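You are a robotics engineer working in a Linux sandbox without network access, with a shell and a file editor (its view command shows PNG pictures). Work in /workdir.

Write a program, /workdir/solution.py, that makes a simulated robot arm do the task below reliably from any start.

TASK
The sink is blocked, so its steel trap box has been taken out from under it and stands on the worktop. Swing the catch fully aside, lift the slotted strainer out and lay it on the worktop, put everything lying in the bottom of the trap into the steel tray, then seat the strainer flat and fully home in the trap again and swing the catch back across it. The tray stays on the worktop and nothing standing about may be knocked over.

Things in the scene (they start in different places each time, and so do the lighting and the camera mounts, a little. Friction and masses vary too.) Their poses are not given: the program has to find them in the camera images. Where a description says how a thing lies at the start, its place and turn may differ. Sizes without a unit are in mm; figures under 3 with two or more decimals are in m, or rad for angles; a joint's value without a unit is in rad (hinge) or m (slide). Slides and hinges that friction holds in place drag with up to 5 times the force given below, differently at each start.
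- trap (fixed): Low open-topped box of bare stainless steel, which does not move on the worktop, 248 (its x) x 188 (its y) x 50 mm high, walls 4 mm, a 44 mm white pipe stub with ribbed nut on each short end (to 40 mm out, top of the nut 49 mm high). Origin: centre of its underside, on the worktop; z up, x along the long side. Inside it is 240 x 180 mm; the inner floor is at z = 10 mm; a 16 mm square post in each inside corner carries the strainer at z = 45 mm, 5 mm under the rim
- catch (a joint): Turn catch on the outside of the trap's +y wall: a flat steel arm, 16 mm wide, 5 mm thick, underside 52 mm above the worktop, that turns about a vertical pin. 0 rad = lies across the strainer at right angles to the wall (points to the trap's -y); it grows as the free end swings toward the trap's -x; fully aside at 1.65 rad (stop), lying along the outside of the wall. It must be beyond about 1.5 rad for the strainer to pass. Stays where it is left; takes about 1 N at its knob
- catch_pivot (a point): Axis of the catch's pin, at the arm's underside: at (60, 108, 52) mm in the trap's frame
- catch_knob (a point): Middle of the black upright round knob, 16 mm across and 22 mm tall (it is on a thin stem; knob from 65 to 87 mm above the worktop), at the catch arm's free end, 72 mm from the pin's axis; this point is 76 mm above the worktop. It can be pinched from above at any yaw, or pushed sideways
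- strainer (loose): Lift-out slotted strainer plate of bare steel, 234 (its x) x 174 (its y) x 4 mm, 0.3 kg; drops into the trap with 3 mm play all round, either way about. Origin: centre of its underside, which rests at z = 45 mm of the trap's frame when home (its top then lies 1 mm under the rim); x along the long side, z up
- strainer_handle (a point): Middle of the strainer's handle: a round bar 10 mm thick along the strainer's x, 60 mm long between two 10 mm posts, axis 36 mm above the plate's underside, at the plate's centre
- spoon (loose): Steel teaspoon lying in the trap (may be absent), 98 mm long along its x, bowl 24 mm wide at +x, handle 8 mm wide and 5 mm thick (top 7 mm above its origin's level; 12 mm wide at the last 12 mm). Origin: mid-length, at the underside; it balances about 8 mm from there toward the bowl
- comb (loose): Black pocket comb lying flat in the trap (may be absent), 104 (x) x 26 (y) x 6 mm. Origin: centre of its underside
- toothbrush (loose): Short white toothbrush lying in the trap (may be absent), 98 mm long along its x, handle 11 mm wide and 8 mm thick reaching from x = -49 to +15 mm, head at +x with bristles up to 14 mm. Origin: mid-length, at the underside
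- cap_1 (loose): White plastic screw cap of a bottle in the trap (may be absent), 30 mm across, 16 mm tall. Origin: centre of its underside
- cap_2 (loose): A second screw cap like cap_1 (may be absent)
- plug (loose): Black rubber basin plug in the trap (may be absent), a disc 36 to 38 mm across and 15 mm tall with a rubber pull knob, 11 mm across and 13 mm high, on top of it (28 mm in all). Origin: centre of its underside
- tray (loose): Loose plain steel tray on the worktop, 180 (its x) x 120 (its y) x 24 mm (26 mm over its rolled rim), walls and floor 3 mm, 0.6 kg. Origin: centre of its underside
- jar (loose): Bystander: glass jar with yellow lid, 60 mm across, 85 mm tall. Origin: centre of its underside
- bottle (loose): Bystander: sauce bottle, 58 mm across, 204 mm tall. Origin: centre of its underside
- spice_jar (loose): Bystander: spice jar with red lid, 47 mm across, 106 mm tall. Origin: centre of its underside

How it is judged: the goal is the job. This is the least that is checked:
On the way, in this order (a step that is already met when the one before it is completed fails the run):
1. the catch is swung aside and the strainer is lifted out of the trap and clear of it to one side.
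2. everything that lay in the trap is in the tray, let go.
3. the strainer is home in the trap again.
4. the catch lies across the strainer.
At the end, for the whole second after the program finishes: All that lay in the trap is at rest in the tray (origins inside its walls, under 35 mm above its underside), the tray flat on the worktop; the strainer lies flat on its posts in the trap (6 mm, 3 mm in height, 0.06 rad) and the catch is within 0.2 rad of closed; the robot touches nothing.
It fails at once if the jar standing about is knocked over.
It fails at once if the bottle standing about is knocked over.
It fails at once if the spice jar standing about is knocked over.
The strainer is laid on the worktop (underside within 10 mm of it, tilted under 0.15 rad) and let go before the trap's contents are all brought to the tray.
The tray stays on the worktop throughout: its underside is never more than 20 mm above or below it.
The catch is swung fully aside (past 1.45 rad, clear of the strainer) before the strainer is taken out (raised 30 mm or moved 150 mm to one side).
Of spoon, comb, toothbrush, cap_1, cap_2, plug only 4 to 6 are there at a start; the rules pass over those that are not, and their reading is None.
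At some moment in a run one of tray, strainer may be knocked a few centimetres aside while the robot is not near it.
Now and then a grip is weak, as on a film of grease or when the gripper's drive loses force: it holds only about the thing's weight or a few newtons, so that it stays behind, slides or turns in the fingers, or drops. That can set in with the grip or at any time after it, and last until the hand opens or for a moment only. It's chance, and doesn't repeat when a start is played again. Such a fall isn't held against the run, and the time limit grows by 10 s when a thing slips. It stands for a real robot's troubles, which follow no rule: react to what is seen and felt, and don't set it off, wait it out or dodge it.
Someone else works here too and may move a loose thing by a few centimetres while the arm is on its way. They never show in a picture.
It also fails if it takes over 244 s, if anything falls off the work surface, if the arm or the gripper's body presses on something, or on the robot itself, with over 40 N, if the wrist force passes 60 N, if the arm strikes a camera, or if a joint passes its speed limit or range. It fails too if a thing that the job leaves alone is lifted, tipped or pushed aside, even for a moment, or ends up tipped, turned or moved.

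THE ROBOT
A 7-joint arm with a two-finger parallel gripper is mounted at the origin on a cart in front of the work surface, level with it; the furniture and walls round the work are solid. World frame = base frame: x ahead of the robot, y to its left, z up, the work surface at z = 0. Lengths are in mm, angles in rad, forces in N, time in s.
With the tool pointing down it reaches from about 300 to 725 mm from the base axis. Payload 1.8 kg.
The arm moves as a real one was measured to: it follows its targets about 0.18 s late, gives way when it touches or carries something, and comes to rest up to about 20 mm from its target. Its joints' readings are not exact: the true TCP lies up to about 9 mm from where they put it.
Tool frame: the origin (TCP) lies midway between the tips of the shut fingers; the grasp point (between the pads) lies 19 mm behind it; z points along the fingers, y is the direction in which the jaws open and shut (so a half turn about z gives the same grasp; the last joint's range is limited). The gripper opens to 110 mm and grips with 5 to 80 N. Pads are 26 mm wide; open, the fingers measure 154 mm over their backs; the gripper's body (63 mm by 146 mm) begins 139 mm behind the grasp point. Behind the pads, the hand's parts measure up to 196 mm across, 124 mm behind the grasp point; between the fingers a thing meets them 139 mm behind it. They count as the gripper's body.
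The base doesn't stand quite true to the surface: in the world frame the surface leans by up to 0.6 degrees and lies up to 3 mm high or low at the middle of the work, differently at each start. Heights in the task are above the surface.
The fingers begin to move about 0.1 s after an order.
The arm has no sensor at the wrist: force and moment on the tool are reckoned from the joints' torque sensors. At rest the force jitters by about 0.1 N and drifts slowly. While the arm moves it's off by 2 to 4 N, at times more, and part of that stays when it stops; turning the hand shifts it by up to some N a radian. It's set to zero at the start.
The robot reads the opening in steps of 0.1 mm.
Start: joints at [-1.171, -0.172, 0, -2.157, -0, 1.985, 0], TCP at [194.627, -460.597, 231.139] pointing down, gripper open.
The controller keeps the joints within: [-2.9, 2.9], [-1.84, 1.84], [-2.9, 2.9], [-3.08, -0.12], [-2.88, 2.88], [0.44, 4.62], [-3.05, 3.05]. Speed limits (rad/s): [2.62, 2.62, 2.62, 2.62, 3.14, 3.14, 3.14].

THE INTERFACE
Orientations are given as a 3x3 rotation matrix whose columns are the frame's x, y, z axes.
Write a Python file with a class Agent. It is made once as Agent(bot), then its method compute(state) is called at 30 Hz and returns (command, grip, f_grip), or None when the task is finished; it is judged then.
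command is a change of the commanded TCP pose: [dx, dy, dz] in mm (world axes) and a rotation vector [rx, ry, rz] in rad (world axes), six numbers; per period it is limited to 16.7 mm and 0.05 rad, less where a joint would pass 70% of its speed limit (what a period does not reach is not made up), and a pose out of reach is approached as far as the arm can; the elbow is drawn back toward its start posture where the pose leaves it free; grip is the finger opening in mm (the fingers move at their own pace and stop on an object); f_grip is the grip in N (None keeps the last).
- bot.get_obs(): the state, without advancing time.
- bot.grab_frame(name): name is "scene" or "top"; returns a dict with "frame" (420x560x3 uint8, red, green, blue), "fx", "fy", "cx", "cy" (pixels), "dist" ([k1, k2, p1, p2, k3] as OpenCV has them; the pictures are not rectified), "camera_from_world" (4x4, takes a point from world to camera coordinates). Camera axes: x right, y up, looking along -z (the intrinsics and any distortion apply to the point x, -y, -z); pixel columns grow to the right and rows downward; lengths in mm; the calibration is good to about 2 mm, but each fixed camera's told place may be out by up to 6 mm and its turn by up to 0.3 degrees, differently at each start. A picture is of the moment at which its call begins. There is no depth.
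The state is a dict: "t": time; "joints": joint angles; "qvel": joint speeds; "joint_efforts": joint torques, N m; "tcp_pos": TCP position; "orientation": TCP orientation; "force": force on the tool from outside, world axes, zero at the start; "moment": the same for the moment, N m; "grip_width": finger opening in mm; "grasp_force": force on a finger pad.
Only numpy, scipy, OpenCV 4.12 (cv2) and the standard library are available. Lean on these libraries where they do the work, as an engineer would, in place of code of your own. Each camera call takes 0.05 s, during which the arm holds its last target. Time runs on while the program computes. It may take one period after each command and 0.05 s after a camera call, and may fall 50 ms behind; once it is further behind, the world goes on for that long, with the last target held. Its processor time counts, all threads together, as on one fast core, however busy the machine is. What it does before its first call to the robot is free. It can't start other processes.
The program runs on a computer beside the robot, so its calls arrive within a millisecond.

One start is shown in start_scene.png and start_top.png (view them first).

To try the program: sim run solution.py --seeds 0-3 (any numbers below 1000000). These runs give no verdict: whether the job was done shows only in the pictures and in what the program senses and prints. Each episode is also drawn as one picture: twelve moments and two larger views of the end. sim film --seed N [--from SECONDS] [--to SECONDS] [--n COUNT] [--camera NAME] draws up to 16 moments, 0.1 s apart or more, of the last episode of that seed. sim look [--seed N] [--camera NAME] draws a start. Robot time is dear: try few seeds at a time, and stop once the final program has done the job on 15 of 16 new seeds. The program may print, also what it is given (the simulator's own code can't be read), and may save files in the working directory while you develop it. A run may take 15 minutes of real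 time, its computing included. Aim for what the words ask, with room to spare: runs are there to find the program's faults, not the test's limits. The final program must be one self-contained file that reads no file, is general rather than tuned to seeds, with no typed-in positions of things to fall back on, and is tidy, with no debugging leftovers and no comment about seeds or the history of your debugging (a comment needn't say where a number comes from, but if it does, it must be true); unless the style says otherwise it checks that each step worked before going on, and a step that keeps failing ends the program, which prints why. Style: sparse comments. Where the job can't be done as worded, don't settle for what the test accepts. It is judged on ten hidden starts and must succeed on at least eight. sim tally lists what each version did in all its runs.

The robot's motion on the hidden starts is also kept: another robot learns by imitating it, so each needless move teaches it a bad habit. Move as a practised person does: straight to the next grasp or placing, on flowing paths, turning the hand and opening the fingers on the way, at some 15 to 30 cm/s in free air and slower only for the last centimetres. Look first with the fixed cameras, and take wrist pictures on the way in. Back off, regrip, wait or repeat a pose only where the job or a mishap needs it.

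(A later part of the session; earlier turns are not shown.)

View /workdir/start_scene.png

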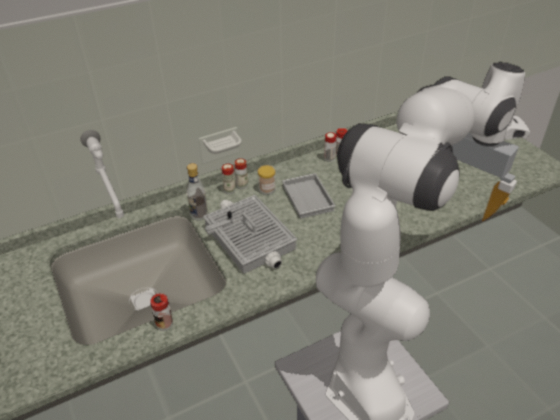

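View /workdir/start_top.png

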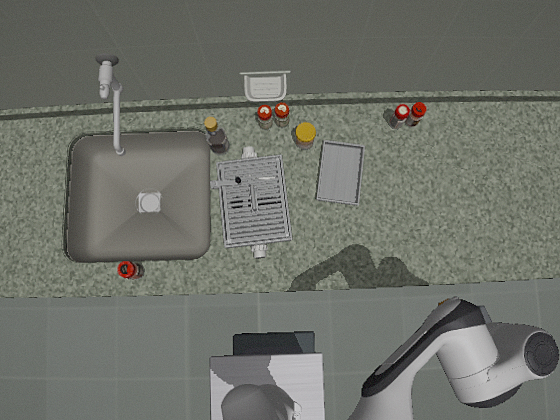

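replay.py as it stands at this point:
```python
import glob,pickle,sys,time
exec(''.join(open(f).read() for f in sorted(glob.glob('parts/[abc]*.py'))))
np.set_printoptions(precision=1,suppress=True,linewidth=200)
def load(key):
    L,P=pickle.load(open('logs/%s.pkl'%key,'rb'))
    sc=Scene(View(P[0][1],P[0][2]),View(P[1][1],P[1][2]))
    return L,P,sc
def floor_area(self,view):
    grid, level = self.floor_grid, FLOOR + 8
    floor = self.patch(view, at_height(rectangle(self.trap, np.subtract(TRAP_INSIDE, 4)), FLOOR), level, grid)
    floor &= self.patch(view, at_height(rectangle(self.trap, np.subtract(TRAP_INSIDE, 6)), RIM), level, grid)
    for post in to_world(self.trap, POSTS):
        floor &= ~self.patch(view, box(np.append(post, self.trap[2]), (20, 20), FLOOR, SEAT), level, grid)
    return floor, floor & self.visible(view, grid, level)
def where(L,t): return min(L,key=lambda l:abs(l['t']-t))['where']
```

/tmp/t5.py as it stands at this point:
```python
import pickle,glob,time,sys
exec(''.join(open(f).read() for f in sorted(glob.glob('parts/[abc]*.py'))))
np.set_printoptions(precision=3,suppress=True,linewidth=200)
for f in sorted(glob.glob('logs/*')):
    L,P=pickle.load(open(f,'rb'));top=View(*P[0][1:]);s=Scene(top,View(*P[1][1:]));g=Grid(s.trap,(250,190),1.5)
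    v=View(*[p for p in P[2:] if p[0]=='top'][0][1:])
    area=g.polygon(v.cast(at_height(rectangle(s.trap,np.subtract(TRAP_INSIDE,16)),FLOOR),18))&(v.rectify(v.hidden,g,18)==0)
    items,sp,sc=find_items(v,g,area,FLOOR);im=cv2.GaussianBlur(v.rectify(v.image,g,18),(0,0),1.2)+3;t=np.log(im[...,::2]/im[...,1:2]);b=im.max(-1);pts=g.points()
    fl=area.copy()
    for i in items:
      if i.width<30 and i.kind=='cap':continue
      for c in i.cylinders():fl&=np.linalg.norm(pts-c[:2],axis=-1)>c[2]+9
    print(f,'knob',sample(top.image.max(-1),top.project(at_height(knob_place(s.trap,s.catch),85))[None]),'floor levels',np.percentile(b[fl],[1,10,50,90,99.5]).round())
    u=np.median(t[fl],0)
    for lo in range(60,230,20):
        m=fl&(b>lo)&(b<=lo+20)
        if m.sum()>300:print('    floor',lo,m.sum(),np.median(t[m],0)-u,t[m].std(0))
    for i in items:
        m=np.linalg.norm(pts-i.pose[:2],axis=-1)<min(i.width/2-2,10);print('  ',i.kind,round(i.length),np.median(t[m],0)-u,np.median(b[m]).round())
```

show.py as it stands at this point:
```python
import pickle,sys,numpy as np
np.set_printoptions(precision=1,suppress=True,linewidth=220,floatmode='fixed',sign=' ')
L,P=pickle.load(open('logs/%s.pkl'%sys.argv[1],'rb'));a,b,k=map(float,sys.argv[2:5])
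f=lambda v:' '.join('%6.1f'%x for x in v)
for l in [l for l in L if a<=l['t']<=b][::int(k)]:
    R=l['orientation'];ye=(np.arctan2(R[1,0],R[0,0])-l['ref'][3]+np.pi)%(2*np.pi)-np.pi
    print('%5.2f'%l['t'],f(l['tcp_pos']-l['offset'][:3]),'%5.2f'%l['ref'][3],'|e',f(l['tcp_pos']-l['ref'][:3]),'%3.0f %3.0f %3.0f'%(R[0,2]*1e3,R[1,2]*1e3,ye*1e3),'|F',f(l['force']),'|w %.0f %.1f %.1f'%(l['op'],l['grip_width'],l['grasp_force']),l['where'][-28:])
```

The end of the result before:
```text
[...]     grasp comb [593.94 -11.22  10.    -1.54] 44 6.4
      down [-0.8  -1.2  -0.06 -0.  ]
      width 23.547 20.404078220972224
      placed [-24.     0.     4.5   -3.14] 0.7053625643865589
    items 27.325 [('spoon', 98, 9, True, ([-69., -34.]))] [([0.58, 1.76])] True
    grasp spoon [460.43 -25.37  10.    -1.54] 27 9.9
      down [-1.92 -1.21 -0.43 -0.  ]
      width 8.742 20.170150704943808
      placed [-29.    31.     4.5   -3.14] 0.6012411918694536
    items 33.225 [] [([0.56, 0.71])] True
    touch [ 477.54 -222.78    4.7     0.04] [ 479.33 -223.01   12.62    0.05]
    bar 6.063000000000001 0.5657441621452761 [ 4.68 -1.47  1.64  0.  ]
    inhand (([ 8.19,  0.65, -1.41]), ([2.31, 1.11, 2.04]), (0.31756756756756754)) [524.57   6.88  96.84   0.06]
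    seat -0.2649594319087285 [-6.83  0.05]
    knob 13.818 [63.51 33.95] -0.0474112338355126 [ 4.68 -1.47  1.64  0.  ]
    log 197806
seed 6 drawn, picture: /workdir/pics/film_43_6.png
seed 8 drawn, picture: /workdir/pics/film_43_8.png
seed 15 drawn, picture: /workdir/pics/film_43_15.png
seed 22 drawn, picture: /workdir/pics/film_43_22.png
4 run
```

```bash
cd /workdir; cat > t5.py <<'E'
from replay import *
rows=[]
for key in sys.argv[1:]:
    L,P,sc=load(key); ims=[]
    for i,(n,d,o) in enumerate(P[2:],2):
        if n=='scene' and P[i-1][0]=='top' and o['t']-P[i-1][2]['t']<0.06 and o['t']>8:
            v=View(*P[i-1][1:]); s=View(d,o); s.eye=s.eye-sc.side_shift
            g=Grid(sc.trap,(270,210),0.75)
            ims.append(np.vstack([w.rectify(w.image,g,FLOOR+8,how=cv2.INTER_CUBIC)[...,::-1].clip(0,255).astype(np.uint8) for w in (v,s)]))
    ims=(ims+[ims[-1]]*4)[:5]
    rows.append(np.hstack(ims))
cv2.imwrite('/tmp/a.png',np.vstack(rows))
E
python t5.py 198313 189518 197806
```

View /tmp/a.png

View /workdir/pics/film_43_15.png

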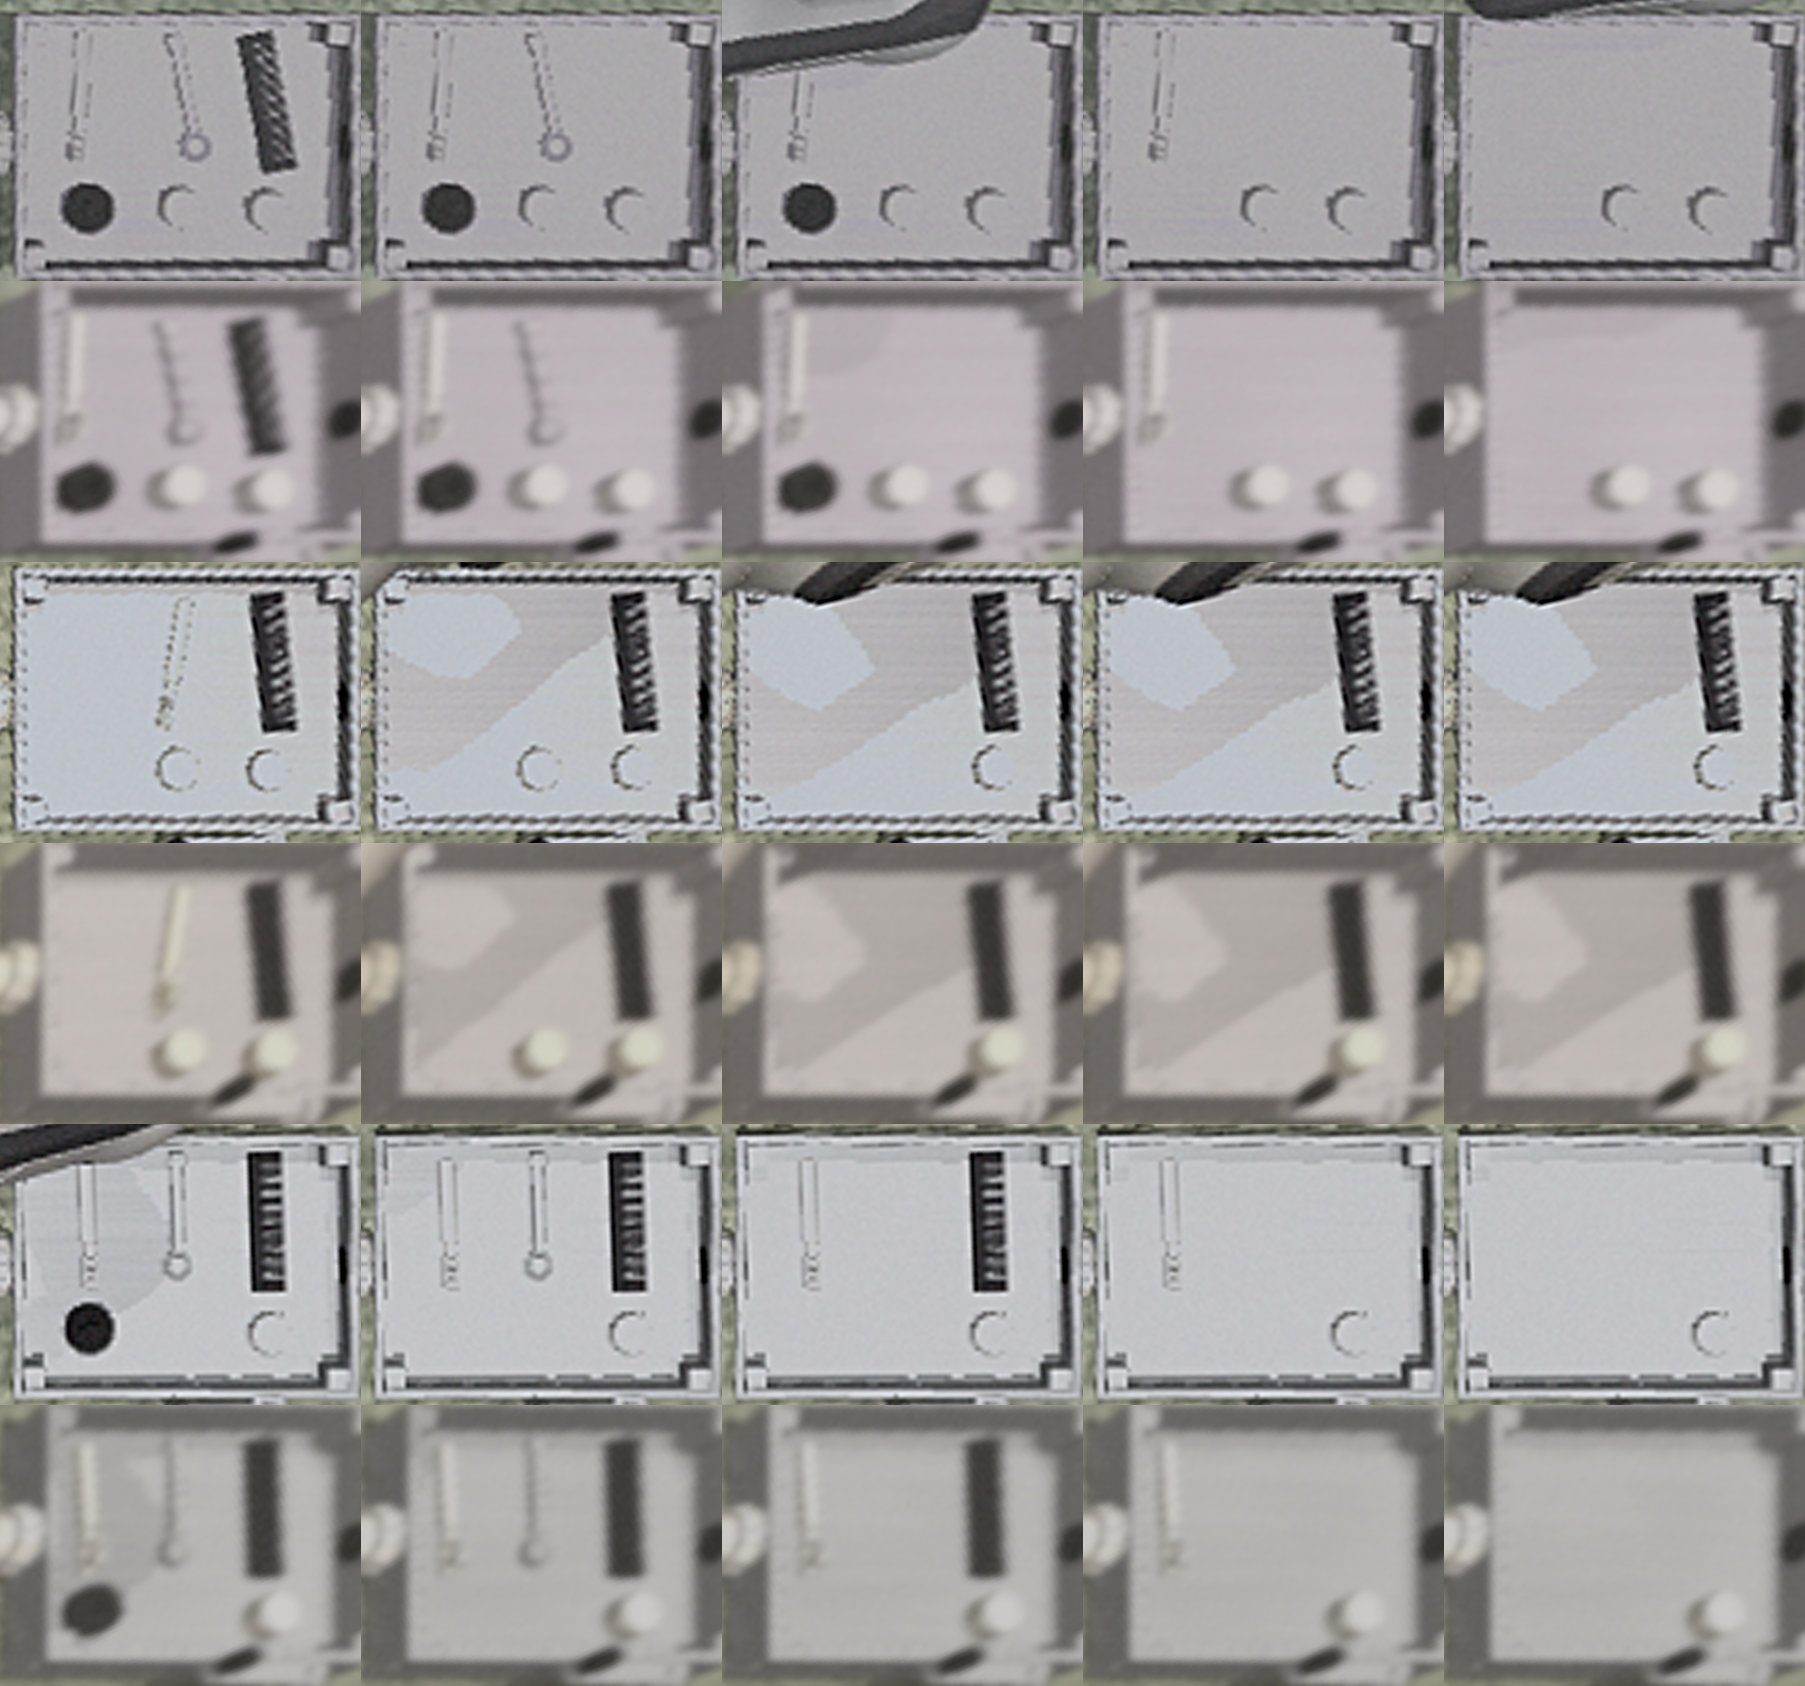

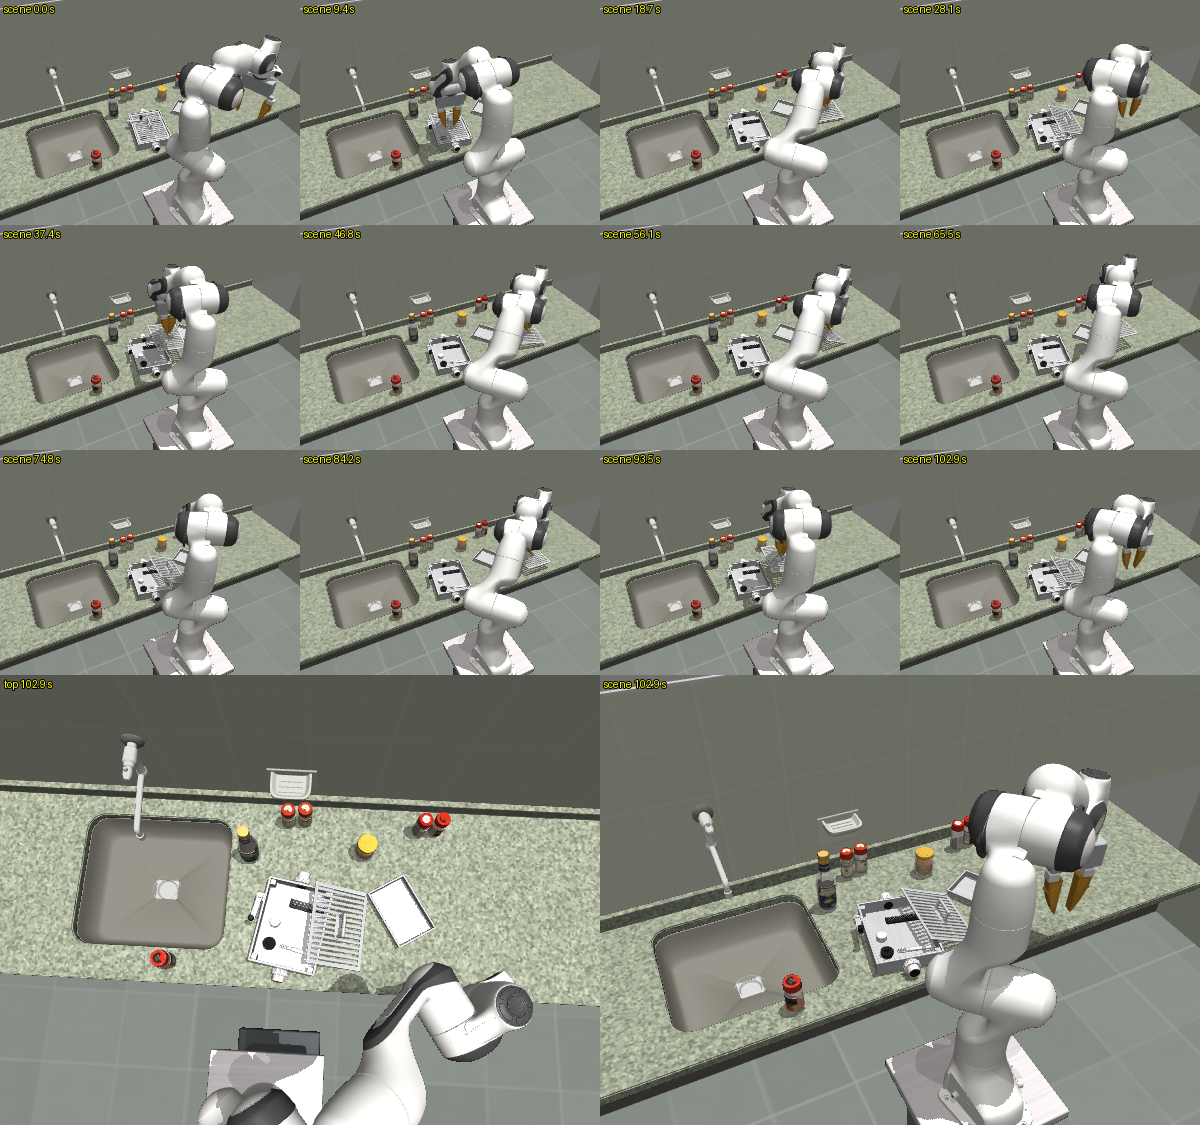

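```bash
cd /workdir; cat > t6.py <<'E'
from replay import *
np.set_printoptions(precision=2)
for f in sorted(glob.glob('starts/*.pkl')):
    s=pickle.load(open(f,'rb')); v=View(s['top'],s['obs']); w=View(s['scene'],s['obs']); sc=Scene(v,w)
    out=[]
    for u in (v,w):
        g=cv2.GaussianBlur(u.image,(3,3),0)
        clip=np.percentile(g.reshape(-1,3),99.9,axis=0)
        pl=u.rectify(u.image,Grid(sc.trap,PLATE,2),RIM).reshape(-1,3)
        out+=[clip.round(),np.percentile(pl,80,axis=0)/clip]
    print(f[-7:-4],*out, v.eye.round(), w.eye.round())
E
python t6.py; python show.py 192665 3.4 6.2 3
```

```text
s00 [208. 207. 206.] [0.83 0.85 0.86] [217. 214. 210.] [0.74 0.75 0.76] [ 311.  -66. 1365.] [-606.  484. 1244.]
s01 [199. 197. 190.] [0.8  0.82 0.84] [221. 215. 204.] [0.72 0.73 0.74] [ 322.  -68. 1360.] [-580.  510. 1250.]
s02 [209. 208. 205.] [0.83 0.83 0.84] [228. 225. 222.] [0.69 0.69 0.69] [ 295.  -86. 1386.] [-613.  482. 1248.]
s03 [201. 201. 203.] [0.89 0.86 0.89] [215. 213. 208.] [0.72 0.71 0.72] [ 299.  -81. 1377.] [-614.  499. 1238.]
s04 [195. 195. 197.] [0.95 0.94 0.97] [211. 208. 205.] [0.78 0.76 0.78] [ 321.  -68. 1359.] [-587.  516. 1271.]
s05 [193. 192. 197.] [0.98 0.95 0.96] [226. 225. 225.] [0.81 0.77 0.78] [ 288.  -82. 1384.] [-599.  508. 1244.]
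s06 [175. 173. 175.] [1.   0.99 1.  ] [216. 210. 208.] [0.83 0.81 0.84] [ 305.  -91. 1390.] [-579.  517. 1275.]
s07 [182. 182. 182.] [0.87 0.89 0.88] [230. 226. 222.] [0.73 0.74 0.73] [ 306.  -71. 1355.] [-626.  488. 1235.]
s08 [196. 200. 207.] [1. 1. 1.] [215. 214. 216.] [0.86 0.84 0.82] [ 291.  -63. 1377.] [-617.  512. 1262.]
s09 [199. 197. 197.] [0.94 0.97 0.98] [233. 229. 228.] [0.77 0.79 0.79] [ 294.  -70. 1383.] [-601.  528. 1244.]
s10 [209. 208. 210.] [0.8  0.81 0.84] [220. 214. 205.] [0.7  0.71 0.73] [ 310.  -79. 1392.] [-611.  508. 1249.]
s11 [197. 196. 195.] [0.86 0.87 0.89] [205. 200. 195.] [0.73 0.73 0.74] [ 283.  -67. 1352.] [-624.  519. 1250.]
s12 [203. 203. 203.] [0.96 0.99 0.99] [215. 212. 208.] [0.77 0.79 0.79] [ 283.  -71. 1387.] [-598.  512. 1244.]
s13 [200. 206. 206.] [0.88 0.89 0.88] [210. 207. 204.] [0.77 0.79 0.78] [ 319.  -88. 1366.] [-594.  506. 1249.]
s14 [212. 209. 207.] [0.81 0.81 0.85] [210. 206. 201.] [0.7  0.7  0.72] [ 281.  -69. 1354.] [-606.  511. 1229.]
s15 [194. 195. 195.] [1. 1. 1.] [214. 211. 210.] [0.83 0.83 0.83] [ 289.  -96. 1352.] [-627.  495. 1235.]
s16 [197. 197. 198.] [0.93 0.97 0.95] [219. 215. 213.] [0.79 0.8  0.78] [ 287.  -69. 1390.] [-608.  491. 1257.]
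s17 [180. 180. 174.] [0.91 0.89 0.91] [230. 221. 210.] [0.71 0.71 0.71] [ 305.  -73. 1354.] [-601.  488. 1245.]
s18 [197. 197. 198.] [0.82 0.84 0.85] [224. 217. 211.] [0.73 0.75 0.76] [ 271.  -84. 1380.] [-610.  502. 1251.]
s19 [195. 196. 199.] [0.87 0.87 0.86] [206. 202. 196.] [0.71 0.72 0.71] [ 285.  -86. 1382.] [-609.  480. 1250.]
s20 [195. 195. 193.] [0.81 0.82 0.85] [228. 225. 220.] [0.73 0.73 0.75] [ 309.  -55. 1381.] [-624.  506. 1227.]
s21 [198. 198. 200.] [0.83 0.84 0.85] [243. 241. 237.] [0.72 0.72 0.73] [ 323.  -75. 1396.] [-598.  508. 1283.]
s22 [199. 199. 203.] [0.99 1.   1.  ] [207. 205. 203.] [0.83 0.83 0.82] [ 319.  -74. 1391.] [-620.  519. 1248.]
s23 [198. 194. 189.] [0.77 0.76 0.81] [232. 225. 215.] [0.68 0.67 0.69] [ 290.  -62. 1387.] [-614.  493. 1239.]
 3.42  563.6  -20.0   63.0 -0.32 |e    0.1   -1.8   -1.0  -1  -3  -1 |F   -3.2    0.2    2.4 |w 0 13.8 7.9 open_catch/swing_catch/close
 3.52  563.6  -20.1   63.0 -0.32 |e    0.1   -1.8   -1.0  -1  -5  -0 |F   -3.8    0.1    3.1 |w 0 13.8 8.0 /open_catch/swing_catch/tick
 3.62  563.7  -20.0   63.2 -0.32 |e    0.1   -1.8   -0.8  -1  -5  -2 |F   -4.0    0.3    0.6 |w 0 13.8 8.0 /open_catch/swing_catch/tick
 3.72  563.4  -19.9   63.2 -0.32 |e    0.5   -1.8   -0.8   0  -3  -4 |F   -1.9   -0.1   -1.1 |w 0 13.8 8.0 /open_catch/swing_catch/tick
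 3.82  562.4  -19.4   63.2 -0.32 |e    2.7   -2.4   -0.8   8  -1  -4 |F    0.3   -1.3   -0.1 |w 0 13.8 8.0 /open_catch/swing_catch/tick
 3.92  556.6  -17.3   63.3 -0.32 |e    3.9   -3.2   -0.7  14  -2  -6 |F    0.9   -2.9   -2.2 |w 0 13.8 8.0 /open_catch/swing_catch/tick
 4.02  546.3  -12.6   63.5 -0.32 |e    2.5   -3.6   -0.5  10  -4  -2 |F   -1.3   -4.3   -3.3 |w 0 13.8 8.0 /open_catch/swing_catch/tick
 4.12  536.2   -6.3   63.6 -0.32 |e    0.9   -4.0   -0.4   3  -6   3 |F   -0.3   -2.6   -3.2 |w 0 13.7 8.0 /open_catch/swing_catch/tick
 4.22  527.8    0.7   63.6 -0.32 |e   -0.1   -4.9   -0.4  -2  -8   2 |F   -2.5   -3.7   -2.5 |w 0 13.7 8.0 /open_catch/swing_catch/tick
 4.32  520.3    8.8   63.6 -0.32 |e   -1.4   -5.7   -0.4  -5  -9   0 |F   -2.7   -5.1   -1.4 |w 0 13.4 7.8 /open_catch/swing_catch/tick
 4.42  513.7   18.2   63.6 -0.32 |e   -3.4   -6.0   -0.4  -8  -9  -0 |F   -4.5   -5.2   -1.0 |w 0 12.7 7.7 /open_catch/swing_catch/tick
 4.52  508.6   28.3   63.6 -0.32 |e   -5.2   -6.2   -0.4 -11  -9  -0 |F   -6.7   -4.7    0.3 |w 0 11.8 7.6 /open_catch/swing_catch/tick
 4.62  505.5   38.6   63.4 -0.32 |e   -6.7   -6.5   -0.6 -12  -9  -0 |F  -11.1   -5.5    5.0 |w 0 11.0 8.3 /open_catch/swing_catch/tick
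 4.72  503.4   49.1   63.2 -0.32 |e   -8.7   -6.9   -0.8 -16 -10  -1 |F  -10.3   -3.4    6.1 |w 0 9.3 8.4 /open_catch/swing_catch/tick
 4.82  502.5   59.6   63.6 -0.32 |e  -11.5   -8.6   -0.4 -16  -9   1 |F  -11.2   -1.2    2.5 |w 44 5.6 8.3 ing_catch/release/until/tick
 4.92  501.5   68.3   62.8 -0.32 |e  -13.4   -3.0   -1.2 -18  -7   5 |F   -7.7    0.5    1.0 |w 44 6.9 1.3 h/find_catch/rise/until/tick
 5.02  509.5   75.3   64.7 -0.32 |e   -6.4    1.0    0.7  -4  -2   9 |F   -3.6    0.4    1.8 |w 44 36.1 1.1 h/find_catch/rise/until/tick
 5.12  512.7   76.5   65.0 -0.32 |e   -3.7    0.2    0.9  -0  -1   7 |F   -3.1   -0.5    1.1 |w 44 43.0 0.1 h/find_catch/rise/until/tick
 5.22  515.8   76.9   69.4 -0.32 |e   -0.9    0.0    1.1   2   3   0 |F   -4.8   -2.8   -4.3 |w 44 43.9 1.4 h/find_catch/rise/until/tick
 5.32  517.6   76.1   82.3 -0.32 |e    1.0   -0.8   -0.3  -3   5  -8 |F   -3.6   -0.9   -3.2 |w 44 44.0 0.7 h/find_catch/rise/until/tick
 5.42  522.0   76.9  103.5 -0.32 |e    5.3    0.1   -0.3   5   7  -9 |F   -2.7    0.1    0.5 |w 44 44.0 0.0 h/find_catch/rise/until/tick
 5.52  524.5   79.4  125.9 -0.32 |e    7.8    2.6    1.1  17   8  -6 |F   -2.0    0.6    1.6 |w 44 44.0 0.0 h/find_catch/rise/until/tick
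 5.62  523.4   79.5  139.6 -0.32 |e    6.7    2.7    1.3  25   4  -4 |F   -1.7    0.0    1.4 |w 44 44.0 0.0 h/find_catch/rise/until/tick
 5.72  521.4   79.3  144.0 -0.32 |e    4.7    2.5    2.0  23   2  -3 |F   -4.0    0.4    1.7 |w 44 44.0 0.0 h/find_catch/rise/until/tick
 5.87  519.8   79.1  144.7 -0.32 |e    3.2    2.3    2.7  11   2  -3 |F   -3.9   -0.5    0.9 |w 44 44.0 0.0 swing_catch/lower/until/tick
 5.97  519.6   78.2  143.8 -0.32 |e    2.9    1.4    1.8   7   2  -4 |F   -3.0    0.3    0.5 |w 44 44.0 0.0 swing_catch/lower/until/tick
 6.07  518.9   75.3  143.0 -0.32 |e    2.6   -0.1    1.0   4   2  -0 |F   -3.1    1.6    1.3 |w 44 44.0 0.0 swing_catch/lower/until/tick
 6.17  517.4   68.5  141.8 -0.32 |e    2.8   -0.7   -0.2   1   1   2 |F   -2.7    0.4    1.8 |w 44 44.0 0.0 swing_catch/lower/until/tick
```

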